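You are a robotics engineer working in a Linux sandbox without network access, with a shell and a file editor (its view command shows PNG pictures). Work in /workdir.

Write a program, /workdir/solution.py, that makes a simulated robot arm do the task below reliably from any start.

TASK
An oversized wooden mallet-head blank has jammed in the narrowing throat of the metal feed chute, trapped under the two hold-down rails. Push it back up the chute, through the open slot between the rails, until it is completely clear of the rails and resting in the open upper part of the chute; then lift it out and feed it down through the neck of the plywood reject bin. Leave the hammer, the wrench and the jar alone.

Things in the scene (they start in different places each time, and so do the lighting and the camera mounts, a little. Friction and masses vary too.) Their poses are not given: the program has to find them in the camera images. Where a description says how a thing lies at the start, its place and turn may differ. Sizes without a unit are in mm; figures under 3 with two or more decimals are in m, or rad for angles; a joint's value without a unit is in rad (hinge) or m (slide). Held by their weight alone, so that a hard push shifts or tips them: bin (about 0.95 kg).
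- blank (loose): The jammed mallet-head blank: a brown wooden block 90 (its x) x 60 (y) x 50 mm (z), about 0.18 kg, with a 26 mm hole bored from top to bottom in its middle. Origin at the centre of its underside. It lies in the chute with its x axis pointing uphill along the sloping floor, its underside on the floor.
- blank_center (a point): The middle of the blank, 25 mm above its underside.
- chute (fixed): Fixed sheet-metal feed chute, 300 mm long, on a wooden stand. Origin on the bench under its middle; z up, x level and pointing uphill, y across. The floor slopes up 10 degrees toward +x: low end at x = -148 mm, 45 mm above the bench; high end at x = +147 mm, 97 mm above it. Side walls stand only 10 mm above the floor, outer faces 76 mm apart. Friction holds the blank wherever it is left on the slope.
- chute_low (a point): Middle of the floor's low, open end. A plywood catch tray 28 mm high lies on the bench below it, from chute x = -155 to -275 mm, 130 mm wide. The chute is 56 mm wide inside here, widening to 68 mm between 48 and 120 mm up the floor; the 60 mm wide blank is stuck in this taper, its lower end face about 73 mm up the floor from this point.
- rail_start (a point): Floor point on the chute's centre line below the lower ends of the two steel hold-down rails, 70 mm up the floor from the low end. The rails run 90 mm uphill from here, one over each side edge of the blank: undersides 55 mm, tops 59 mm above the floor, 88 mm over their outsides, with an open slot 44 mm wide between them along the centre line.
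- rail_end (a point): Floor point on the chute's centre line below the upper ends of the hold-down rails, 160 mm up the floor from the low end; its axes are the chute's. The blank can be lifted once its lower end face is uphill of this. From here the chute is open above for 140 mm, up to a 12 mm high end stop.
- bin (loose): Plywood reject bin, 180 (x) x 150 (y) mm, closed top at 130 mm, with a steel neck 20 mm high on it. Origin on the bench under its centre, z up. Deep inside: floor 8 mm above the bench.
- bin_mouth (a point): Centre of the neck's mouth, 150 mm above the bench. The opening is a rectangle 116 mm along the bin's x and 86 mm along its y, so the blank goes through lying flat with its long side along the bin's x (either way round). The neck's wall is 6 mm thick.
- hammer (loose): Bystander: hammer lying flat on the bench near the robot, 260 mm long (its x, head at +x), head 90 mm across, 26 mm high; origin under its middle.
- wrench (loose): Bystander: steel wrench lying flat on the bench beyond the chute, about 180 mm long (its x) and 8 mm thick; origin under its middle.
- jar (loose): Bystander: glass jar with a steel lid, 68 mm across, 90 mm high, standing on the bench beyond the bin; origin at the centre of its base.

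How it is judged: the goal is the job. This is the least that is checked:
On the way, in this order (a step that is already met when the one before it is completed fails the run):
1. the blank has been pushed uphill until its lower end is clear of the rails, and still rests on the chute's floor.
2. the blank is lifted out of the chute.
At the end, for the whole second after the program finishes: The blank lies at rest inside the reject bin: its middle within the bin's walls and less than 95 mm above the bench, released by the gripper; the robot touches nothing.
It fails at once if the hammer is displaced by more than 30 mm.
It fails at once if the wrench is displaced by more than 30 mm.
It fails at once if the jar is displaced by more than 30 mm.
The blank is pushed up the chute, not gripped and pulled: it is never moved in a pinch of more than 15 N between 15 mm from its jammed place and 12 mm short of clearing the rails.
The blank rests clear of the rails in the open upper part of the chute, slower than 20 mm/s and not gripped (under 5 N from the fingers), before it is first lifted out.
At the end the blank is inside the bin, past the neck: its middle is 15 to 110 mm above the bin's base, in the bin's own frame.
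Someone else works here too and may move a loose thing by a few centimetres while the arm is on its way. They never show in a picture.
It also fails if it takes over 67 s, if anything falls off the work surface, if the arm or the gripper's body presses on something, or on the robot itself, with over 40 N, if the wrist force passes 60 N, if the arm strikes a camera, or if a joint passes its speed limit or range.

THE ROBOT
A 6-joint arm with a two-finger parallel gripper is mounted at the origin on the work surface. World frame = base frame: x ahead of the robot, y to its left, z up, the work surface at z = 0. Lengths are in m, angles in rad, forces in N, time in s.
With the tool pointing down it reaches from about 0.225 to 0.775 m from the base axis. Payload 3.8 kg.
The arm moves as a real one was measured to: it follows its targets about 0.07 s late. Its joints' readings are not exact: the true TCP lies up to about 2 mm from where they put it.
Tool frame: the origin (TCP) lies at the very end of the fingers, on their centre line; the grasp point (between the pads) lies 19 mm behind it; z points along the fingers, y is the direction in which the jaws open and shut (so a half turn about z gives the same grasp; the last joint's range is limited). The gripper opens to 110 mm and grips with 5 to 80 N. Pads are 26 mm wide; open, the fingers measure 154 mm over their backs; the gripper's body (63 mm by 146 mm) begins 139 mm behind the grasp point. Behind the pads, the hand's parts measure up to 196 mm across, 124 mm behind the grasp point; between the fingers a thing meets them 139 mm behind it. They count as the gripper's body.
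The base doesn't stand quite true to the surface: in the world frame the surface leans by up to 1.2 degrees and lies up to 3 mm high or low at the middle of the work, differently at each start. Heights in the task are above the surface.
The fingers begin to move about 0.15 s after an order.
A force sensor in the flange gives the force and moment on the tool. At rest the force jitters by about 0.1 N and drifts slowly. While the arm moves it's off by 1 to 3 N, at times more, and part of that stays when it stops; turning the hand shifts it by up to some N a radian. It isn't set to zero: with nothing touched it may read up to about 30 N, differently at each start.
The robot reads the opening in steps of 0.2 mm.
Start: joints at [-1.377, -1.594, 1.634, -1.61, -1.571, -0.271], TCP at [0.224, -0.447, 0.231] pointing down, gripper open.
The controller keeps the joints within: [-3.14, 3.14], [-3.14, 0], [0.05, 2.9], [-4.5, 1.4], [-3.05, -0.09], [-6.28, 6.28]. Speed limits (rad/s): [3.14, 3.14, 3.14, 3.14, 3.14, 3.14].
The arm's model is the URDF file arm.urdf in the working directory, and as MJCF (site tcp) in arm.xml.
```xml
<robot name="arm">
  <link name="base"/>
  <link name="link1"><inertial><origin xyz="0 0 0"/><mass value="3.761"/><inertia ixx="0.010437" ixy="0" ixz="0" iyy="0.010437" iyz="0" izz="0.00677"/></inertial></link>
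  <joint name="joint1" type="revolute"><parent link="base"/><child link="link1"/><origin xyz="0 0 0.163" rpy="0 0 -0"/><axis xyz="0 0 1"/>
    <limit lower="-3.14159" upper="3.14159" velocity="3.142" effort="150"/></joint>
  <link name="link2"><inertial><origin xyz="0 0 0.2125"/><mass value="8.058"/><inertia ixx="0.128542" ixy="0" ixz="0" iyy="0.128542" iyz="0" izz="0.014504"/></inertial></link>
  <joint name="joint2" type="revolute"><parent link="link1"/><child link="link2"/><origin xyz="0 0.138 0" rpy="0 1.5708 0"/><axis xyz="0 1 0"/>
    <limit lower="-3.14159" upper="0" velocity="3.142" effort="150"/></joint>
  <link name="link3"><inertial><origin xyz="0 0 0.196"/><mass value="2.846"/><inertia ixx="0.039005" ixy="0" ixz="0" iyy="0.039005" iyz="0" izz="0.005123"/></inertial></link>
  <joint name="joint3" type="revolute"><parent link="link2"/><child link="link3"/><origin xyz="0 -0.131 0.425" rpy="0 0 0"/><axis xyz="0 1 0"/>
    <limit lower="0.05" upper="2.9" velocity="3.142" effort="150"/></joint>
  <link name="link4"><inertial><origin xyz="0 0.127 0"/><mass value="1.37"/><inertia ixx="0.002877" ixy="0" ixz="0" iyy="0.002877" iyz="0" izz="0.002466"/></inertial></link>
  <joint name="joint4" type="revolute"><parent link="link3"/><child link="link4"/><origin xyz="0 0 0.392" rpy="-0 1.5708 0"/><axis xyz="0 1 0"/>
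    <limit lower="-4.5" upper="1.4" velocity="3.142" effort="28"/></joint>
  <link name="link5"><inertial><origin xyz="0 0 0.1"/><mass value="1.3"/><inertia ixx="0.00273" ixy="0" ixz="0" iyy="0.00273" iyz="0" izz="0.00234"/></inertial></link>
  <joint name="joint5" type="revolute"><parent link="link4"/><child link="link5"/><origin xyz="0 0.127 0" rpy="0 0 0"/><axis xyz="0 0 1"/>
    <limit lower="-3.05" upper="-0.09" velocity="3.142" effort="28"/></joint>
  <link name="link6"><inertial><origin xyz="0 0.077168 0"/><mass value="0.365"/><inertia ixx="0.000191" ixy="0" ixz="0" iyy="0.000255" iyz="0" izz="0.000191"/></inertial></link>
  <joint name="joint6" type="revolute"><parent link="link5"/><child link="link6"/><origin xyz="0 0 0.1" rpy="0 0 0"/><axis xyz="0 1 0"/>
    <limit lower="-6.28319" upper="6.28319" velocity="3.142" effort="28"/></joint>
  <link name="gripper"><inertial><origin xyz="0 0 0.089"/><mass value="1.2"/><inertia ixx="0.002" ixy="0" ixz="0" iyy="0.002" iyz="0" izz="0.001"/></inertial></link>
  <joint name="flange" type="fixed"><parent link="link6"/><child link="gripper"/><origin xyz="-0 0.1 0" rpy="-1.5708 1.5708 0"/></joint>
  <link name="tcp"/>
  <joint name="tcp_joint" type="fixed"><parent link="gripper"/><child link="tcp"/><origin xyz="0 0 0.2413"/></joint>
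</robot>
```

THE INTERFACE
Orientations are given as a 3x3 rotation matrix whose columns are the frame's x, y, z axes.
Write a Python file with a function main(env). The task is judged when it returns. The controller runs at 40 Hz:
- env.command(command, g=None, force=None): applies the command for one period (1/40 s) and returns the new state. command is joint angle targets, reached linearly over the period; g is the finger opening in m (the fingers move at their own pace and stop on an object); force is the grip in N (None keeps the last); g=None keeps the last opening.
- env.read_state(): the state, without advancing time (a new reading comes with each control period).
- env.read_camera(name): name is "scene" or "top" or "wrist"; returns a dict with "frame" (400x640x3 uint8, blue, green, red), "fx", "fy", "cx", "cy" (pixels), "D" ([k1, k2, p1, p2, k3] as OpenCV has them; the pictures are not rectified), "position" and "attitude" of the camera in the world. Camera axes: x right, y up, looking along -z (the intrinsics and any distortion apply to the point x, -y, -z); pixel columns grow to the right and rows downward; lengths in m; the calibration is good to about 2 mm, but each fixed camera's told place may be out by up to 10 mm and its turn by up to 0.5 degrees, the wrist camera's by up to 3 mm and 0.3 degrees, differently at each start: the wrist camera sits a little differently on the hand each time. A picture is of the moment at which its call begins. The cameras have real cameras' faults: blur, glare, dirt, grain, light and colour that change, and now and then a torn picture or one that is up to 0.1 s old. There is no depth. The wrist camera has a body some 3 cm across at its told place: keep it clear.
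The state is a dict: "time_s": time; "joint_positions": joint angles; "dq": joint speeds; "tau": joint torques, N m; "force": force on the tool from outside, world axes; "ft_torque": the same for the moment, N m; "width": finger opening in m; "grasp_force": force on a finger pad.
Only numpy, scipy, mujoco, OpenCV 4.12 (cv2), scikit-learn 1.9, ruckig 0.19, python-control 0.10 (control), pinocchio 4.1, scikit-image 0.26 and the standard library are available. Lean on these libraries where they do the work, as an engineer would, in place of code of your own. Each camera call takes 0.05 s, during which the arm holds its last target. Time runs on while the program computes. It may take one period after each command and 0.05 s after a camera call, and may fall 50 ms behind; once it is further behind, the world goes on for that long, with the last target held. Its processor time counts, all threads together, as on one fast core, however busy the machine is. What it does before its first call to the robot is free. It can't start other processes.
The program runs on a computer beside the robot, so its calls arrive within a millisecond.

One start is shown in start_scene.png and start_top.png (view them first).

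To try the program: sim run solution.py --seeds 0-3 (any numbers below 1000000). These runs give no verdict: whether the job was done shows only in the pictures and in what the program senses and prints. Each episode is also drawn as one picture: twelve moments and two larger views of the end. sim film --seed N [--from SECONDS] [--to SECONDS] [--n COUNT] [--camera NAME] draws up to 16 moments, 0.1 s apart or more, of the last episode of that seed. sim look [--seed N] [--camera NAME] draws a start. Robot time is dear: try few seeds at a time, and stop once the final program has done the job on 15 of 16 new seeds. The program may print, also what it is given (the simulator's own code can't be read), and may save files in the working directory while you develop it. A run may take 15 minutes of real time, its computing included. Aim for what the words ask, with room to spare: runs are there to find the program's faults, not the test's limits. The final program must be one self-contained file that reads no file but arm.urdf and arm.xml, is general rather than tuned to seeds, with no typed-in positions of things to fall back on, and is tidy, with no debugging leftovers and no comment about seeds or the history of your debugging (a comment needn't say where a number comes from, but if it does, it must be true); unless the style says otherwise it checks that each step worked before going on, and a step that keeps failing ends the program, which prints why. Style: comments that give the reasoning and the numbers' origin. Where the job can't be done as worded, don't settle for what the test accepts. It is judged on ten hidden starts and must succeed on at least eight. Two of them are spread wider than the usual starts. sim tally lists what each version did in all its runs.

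View /workdir/start_scene.png

View /workdir/start_top.png

```bash
cd /workdir; ls -la; cat arm.xml; sim --help; nproc; python -V
```

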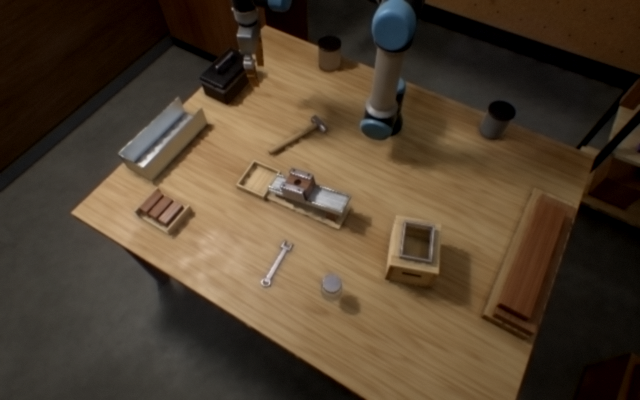

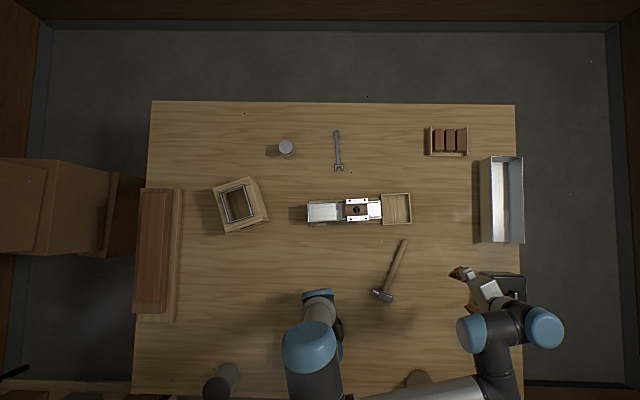

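```text
total 600
drwxr-xr-x  3 agent agent   4096 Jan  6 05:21 .
drwxr-xr-x 23 root  root    4096 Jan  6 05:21 ..
-rw-r--r--  1 agent agent   2853 Jan  1  1970 arm.urdf
-rw-r--r--  1 agent agent   1907 Jan  1  1970 arm.xml
drwxr-xr-x  2 agent agent   4096 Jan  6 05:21 pics
-rw-r--r--  1 agent agent 311699 Jan  1  1970 start_scene.png
-rw-r--r--  1 agent agent 276065 Jan  1  1970 start_top.png
<mujoco model="arm">
  <compiler angle="radian" eulerseq="XYZ"/>
  <worldbody>
    <body name="link1" pos="0 0 0.163" euler="0 0 -0">
      <joint name="joint1" axis="0 0 1" range="-3.14159 3.14159" armature="2.93"/>
      <inertial pos="0 0 0" mass="3.761" fullinertia="0.010437 0.010437 0.00677 0 0 0"/>
      <body name="link2" pos="0 0.138 0" euler="0 1.5708 0">
        <joint name="joint2" axis="0 1 0" range="-3.14159 0" armature="2.94"/>
        <inertial pos="0 0 0.2125" mass="8.058" fullinertia="0.128542 0.128542 0.014504 0 0 0"/>
        <body name="link3" pos="0 -0.131 0.425" euler="0 0 0">
          <joint name="joint3" axis="0 1 0" range="0.05 2.9" armature="2.6"/>
          <inertial pos="0 0 0.196" mass="2.846" fullinertia="0.039005 0.039005 0.005123 0 0 0"/>
          <body name="link4" pos="0 0 0.392" euler="-0 1.5708 0">
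            <joint name="joint4" axis="0 1 0" range="-4.5 1.4" armature="0.307"/>
            <inertial pos="0 0.127 0" mass="1.37" fullinertia="0.002877 0.002877 0.002466 0 0 0"/>
            <body name="link5" pos="0 0.127 0" euler="0 0 0">
              <joint name="joint5" axis="0 0 1" range="-3.05 -0.09" armature="0.302"/>
              <inertial pos="0 0 0.1" mass="1.3" fullinertia="0.00273 0.00273 0.00234 0 0 0"/>
              <body name="link6" pos="0 0 0.1" euler="0 0 0">
                <joint name="joint6" axis="0 1 0" range="-6.28319 6.28319" armature="0.292"/>
                <inertial pos="0 0.077168 0" mass="0.365" fullinertia="0.000191 0.000255 0.000191 0 0 0"/>
                <body name="gripper" pos="-0 0.1 0" euler="-1.5708 1.5708 0">
                  <inertial pos="0 0 0.089" mass="1.2" diaginertia="0.002 0.002 0.001"/>
                  <site name="tcp" pos="0 0 0.2413"/>
                </body>
              </body>
            </body>
          </body>
        </body>
      </body>
    </body>
  </worldbody>
</mujoco>usage: sim [-h] {run,look,film,tally} ...

positional arguments:
  {run,look,film,tally}

options:
  -h, --help            show this help message and exit
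4
Python 3.13.15
```

```bash
cd /workdir; for c in run look film tally; do sim $c --help; done; ls pics; for s in 1 2 3 4 5 6; do sim look --seed $s --camera top; done; sim look --seed 1 --camera wrist
```

```text
usage: sim run [-h] [--seeds SEEDS] [--film] program

positional arguments:
  program

options:
  -h, --help     show this help message and exit
  --seeds SEEDS
  --film
usage: sim look [-h] [--seed SEED] [--camera CAMERA]

options:
  -h, --help       show this help message and exit
  --seed SEED
  --camera CAMERA
usage: sim film [-h] [--seed SEED] [--from START] [--to STOP] [--n N]
                [--camera CAMERA]

options:
  -h, --help       show this help message and exit
  --seed SEED
  --from START
  --to STOP
  --n N
  --camera CAMERA
usage: sim tally [-h] [program]

positional arguments:
  program

options:
  -h, --help  show this help message and exit
picture: /workdir/pics/look_1.png
picture: /workdir/pics/look_2.png
picture: /workdir/pics/look_3.png
picture: /workdir/pics/look_4.png
picture: /workdir/pics/look_5.png
picture: /workdir/pics/look_6.png
picture: /workdir/pics/look_7.png
```

```bash
cd /workdir; python -c "
import cv2,numpy as np
I=[cv2.imread(f'pics/look_{i}.png') for i in range(1,8)]
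print([i.shape for i in I])
cv2.imwrite('m.png',np.vstack([np.hstack(I[i:i+2]) for i in (0,2,4)]))"
```

View /workdir/m.png

View /workdir/pics/look_7.png

```text
[(400, 640, 3), (400, 640, 3), (400, 640, 3), (400, 640, 3), (400, 640, 3), (400, 640, 3), (400, 640, 3)]
```

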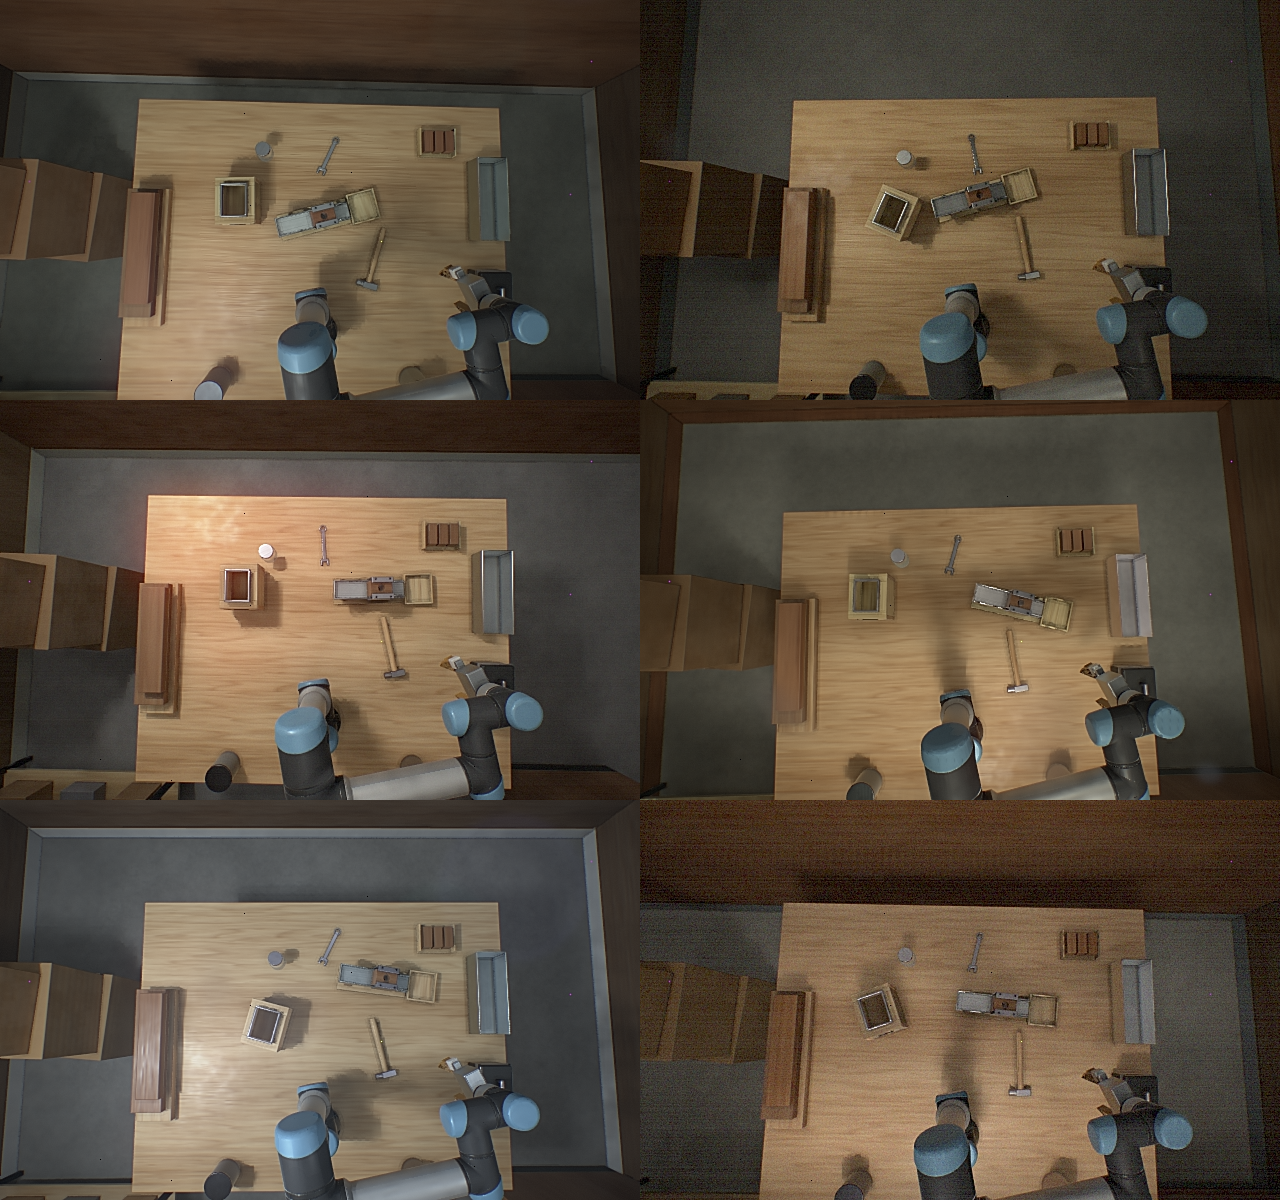

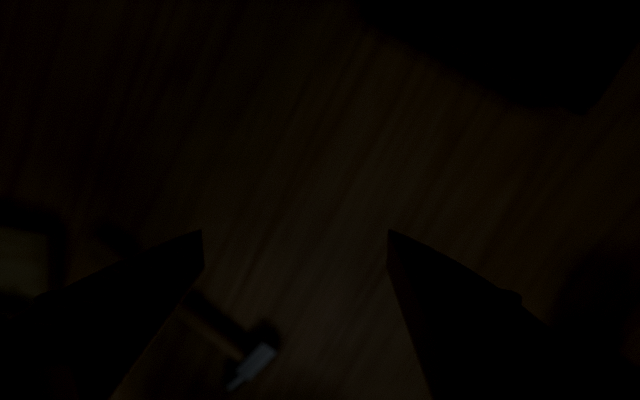

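```bash
cd /workdir; mkdir -p d; cat > e0.py <<'E'
import numpy as np, mujoco, pickle, time, cv2
np.set_printoptions(precision=4,suppress=True)
m=mujoco.MjModel.from_xml_path('arm.xml'); d=mujoco.MjData(m)
def fk(q):
    d.qpos[:]=q; mujoco.mj_kinematics(m,d); return d.site_xpos[0].copy(), d.site_xmat[0].reshape(3,3).copy()
def main(env):
    s=env.read_state(); print(s)
    p,R=fk(s['joint_positions']); print(p,R)
    for n in ['scene','top','wrist','wrist','wrist']:
        c=env.read_camera(n); print(n,{k:v for k,v in c.items() if k!='frame'},c['frame'].mean())
    print(R.T@(c['position']-p), R.T@np.array(c['attitude']))
    for i in range(10):
        for j in range(8): env.command(s['joint_positions'])
        print(env.read_camera('wrist')['frame'].mean())
E
sim run e0.py --seeds 1
```

```text
seed 1: ran (4.05 s)
  peaks (forces smoothed over 0.04 s; joint_speed as a share of its limit): {'wrist_N': 0.02, 'joint_speed': 0.0}
  printed:
    {'time_s': 0.0, 'joint_positions': array([-1.3773, -1.5943,  1.6338, -1.6103, -1.5708, -0.2713]), 'dq': array([ 0.0001,  0.0004, -0.0005, -0.0006,  0.0019,  0.001 ]), 'tau': array([  0.3648, -23.3588, -24.5657,  -2.819 ,   0.0546,   0.004 ]), 'force': array([  2.0776, -14.4694,  -6.4048]), 'ft_torque': array([-0.1693, -0.0227,  0.0114]), 'grasp_force': 0.0, 'width': 0.110556}
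    [ 0.2241 -0.447   0.2311] [[-0.4482  0.8939 -0.    ]
     [ 0.8939  0.4482  0.    ]
     [ 0.      0.     -1.    ]]
    scene {'fx': 414.3333333333333, 'fy': 414.3333333333333, 'cx': 324.27777777777777, 'cy': 203.27777777777777, 'D': array([0.02, 0.  , 0.  , 0.  , 0.  ]), 'position': array([1.1443, 0.3837, 1.3286]), 'attitude': array([[-0.5284, -0.7346,  0.4256],
           [ 0.849 , -0.4565,  0.2661],
           [-0.0012,  0.5019,  0.8649]])} 91.31843359375
    top {'fx': 291.1222222222222, 'fy': 291.1222222222222, 'cx': 322.73333333333335, 'cy': 202.82222222222222, 'D': array([0., 0., 0., 0., 0.]), 'position': array([0.4314, 0.0293, 1.2432]), 'attitude': array([[ 0.0148,  0.9972, -0.0731],
           [-0.9996,  0.0165,  0.0224],
           [ 0.0236,  0.0728,  0.9971]])} 72.12171484375
    wrist {'fx': 392.68, 'fy': 392.18, 'cx': 327.41, 'cy': 203.48, 'D': array([-0.0549,  0.0611, -0.    ,  0.001 , -0.0206]), 'position': array([ 0.2458, -0.5318,  0.4528]), 'attitude': array([[-0.8941,  0.4328,  0.1151],
           [-0.4479, -0.8649, -0.2266],
           [ 0.0015, -0.2541,  0.9672]])} 5.715604166666667
    wrist {'fx': 392.68, 'fy': 392.18, 'cx': 327.41, 'cy': 203.48, 'D': array([-0.0549,  0.0611, -0.    ,  0.001 , -0.0206]), 'position': array([ 0.2458, -0.5318,  0.4528]), 'attitude': array([[-0.8941,  0.4328,  0.1151],
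           [-0.4479, -0.8649, -0.2266],
           [ 0.0015, -0.2541,  0.9672]])} 5.6486197916666665
    wrist {'fx': 392.68, 'fy': 392.18, 'cx': 327.41, 'cy': 203.48, 'D': array([-0.0549,  0.0611, -0.    ,  0.001 , -0.0206]), 'position': array([ 0.2458, -0.5318,  0.4528]), 'attitude': array([[-0.8941,  0.4328,  0.1151],
           [-0.4479, -0.8649, -0.2266],
           [ 0.0015, -0.2541,  0.9672]])} 5.715942708333333
    [-0.0856 -0.0187 -0.2217] [[ 0.0004 -0.9672 -0.2541]
     [-1.     -0.0008  0.0014]
     [-0.0015  0.2541 -0.9672]]
    5.804294270833333
    5.709359375
    5.71385546875
    5.71246484375
    5.714239583333334
    5.9576731770833335
    5.706126302083334
    5.718334635416666
    5.706401041666667
    5.932684895833333
seed 1 drawn, picture: /workdir/pics/film_1_1.png
1 run
```

```bash
cd /workdir; cat > e1.py <<'E'
import numpy as np, mujoco, pickle, time, cv2, os
from scipy.spatial.transform import Rotation as Rot
np.set_printoptions(precision=4,suppress=True)
m=mujoco.MjModel.from_xml_path('arm.xml'); d=mujoco.MjData(m)
def fk(q):
    d.qpos[:]=q; mujoco.mj_kinematics(m,d); return d.site_xpos[0].copy(), d.site_xmat[0].reshape(3,3).copy()
def ik(p,R,q):
    q=np.array(q); J=np.zeros((6,6))
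    for i in range(50):
        a,B=fk(q); e=np.r_[p-a,Rot.from_matrix(R@B.T).as_rotvec()]
        if np.abs(e).max()<1e-6: break
        mujoco.mj_comPos(m,d); mujoco.mj_jacSite(m,d,J[:3],J[3:],0)
        q+=np.clip(np.linalg.solve(J,e),-.3,.3)
    return q
def down(y): return np.array([[np.cos(y),np.sin(y),0],[np.sin(y),-np.cos(y),0],[0,0,-1]])
def main(env):
    q=env.read_state()['joint_positions']; out=[]
    def snap(tag,names):
        for n in names:
            c=env.read_camera(n); c['name']=n; c['tag']=tag; c['q']=env.read_state()['joint_positions']; out.append(c); print(tag,n,c['frame'].mean())
    def go(p,y,T,g=None):
        nonlocal q
        q1=ik(np.array(p),down(y),q); n=int(T*40)
        for i in range(1,n+1):
            u=i/n; env.command(q+(q1-q)*(10*u**3-15*u**4+6*u**5),g)
        q=q1
        for i in range(10): s=env.command(q)
        print(fk(s['joint_positions'])[0]-p)
    snap('start',['top','scene','wrist'])
    go([.5,-.05,.25],np.pi/2,2); snap('c1',['wrist','scene','top'])
    go([.5,-.05,.19],np.pi,1.5,0); snap('c2',['wrist','scene','top'])
    go([.5,.35,.25],np.pi/2,2,.11); snap('b1',['wrist','scene','top'])
    k=len(os.listdir('d')); pickle.dump(out,open(f'd/s{k}_{int(out[0]["position"][0]*1e5)}.pkl','wb'))
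E
sim run e1.py --seeds 0-3; ls d; python -c "
import pickle,glob,cv2,numpy as np
rows=[np.hstack([c['frame'] for c in pickle.load(open(f,'rb')) if c['name']=='wrist' and c['tag']!='start']) for f in sorted(glob.glob('d/*'))]
cv2.imwrite('m.png',np.vstack(rows))"
```

View /workdir/m.png

```text
seed 0: ran (8.15 s)
  peaks (forces smoothed over 0.04 s; joint_speed as a share of its limit): {'wrist_N': 1.16, 'joint_speed': 0.69}
  printed:
    start top 99.10637239583333
    start scene 130.79458463541667
    start wrist 128.63395182291666
    [0. 0. 0.]
    c1 wrist 131.03717578125
    c1 scene 129.74023828125
    c1 top 101.0191953125
    [-0. -0. -0.]
    c2 wrist 139.09011848958335
    c2 scene 124.22673958333333
    c2 top 100.76700260416666
    [0. 0. 0.]
    b1 wrist 125.20208333333333
    b1 scene 118.53575390625
    b1 top 100.62815625
seed 1: ran (8.15 s)
  peaks (forces smoothed over 0.04 s; joint_speed as a share of its limit): {'wrist_N': 1.16, 'joint_speed': 0.69}
  printed:
    start top 72.12424869791667
    start scene 91.23726822916667
    start wrist 5.715604166666667
    [-0.  0.  0.]
    c1 wrist 6.056029947916667
    c1 scene 95.12723958333333
    c1 top 73.53124088541666
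    [0. 0. 0.]
    c2 wrist 8.802821614583333
    c2 scene 95.1713828125
    c2 top 73.25355729166667
    [-0.  0.  0.]
    b1 wrist 9.033876302083334
    b1 scene 96.43917838541667
    b1 top 72.77064453125
seed 2: ran (8.15 s)
  peaks (forces smoothed over 0.04 s; joint_speed as a share of its limit): {'wrist_N': 1.16, 'joint_speed': 0.69}
  printed:
    start top 61.99546484375
    start scene 98.22569401041666
    start wrist 88.21984765625
    [-0.  0. -0.]
    c1 wrist 103.58984765625
    c1 scene 99.87784114583333
    c1 top 63.618587239583334
    [0. 0. 0.]
    c2 wrist 100.17858463541667
    c2 scene 105.15441276041666
    c2 top 63.43083203125
    [-0.  0.  0.]
    b1 wrist 99.096390625
    b1 scene 95.03990104166667
    b1 top 63.493256510416664
seed 3: ran (8.15 s)
  peaks (forces smoothed over 0.04 s; joint_speed as a share of its limit): {'wrist_N': 1.15, 'joint_speed': 0.69}; upsets: ['bin was moved 25 mm at 5.5 s']
  printed:
    start top 83.96423697916667
    start scene 102.02494010416666
    start wrist 42.3002890625
    [-0.  0.  0.]
    c1 wrist 46.60393619791667
    c1 scene 110.43375260416667
    c1 top 85.68614192708333
    [-0.  0.  0.]
    c2 wrist 48.94671744791667
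    c2 scene 113.62220963541667
    c2 top 85.24221614583334
    [-0.  0. -0.]
    b1 wrist 55.569864583333334
    b1 scene 111.89626822916667
    b1 top 84.98511588541666
seed 0 drawn, picture: /workdir/pics/film_5_0.png
seed 1 drawn, picture: /workdir/pics/film_5_1.png
seed 2 drawn, picture: /workdir/pics/film_5_2.png
seed 3 drawn, picture: /workdir/pics/film_5_3.png
4 run
s0_40773.pkl
s1_41521.pkl
s2_41683.pkl
s3_43138.pkl
```

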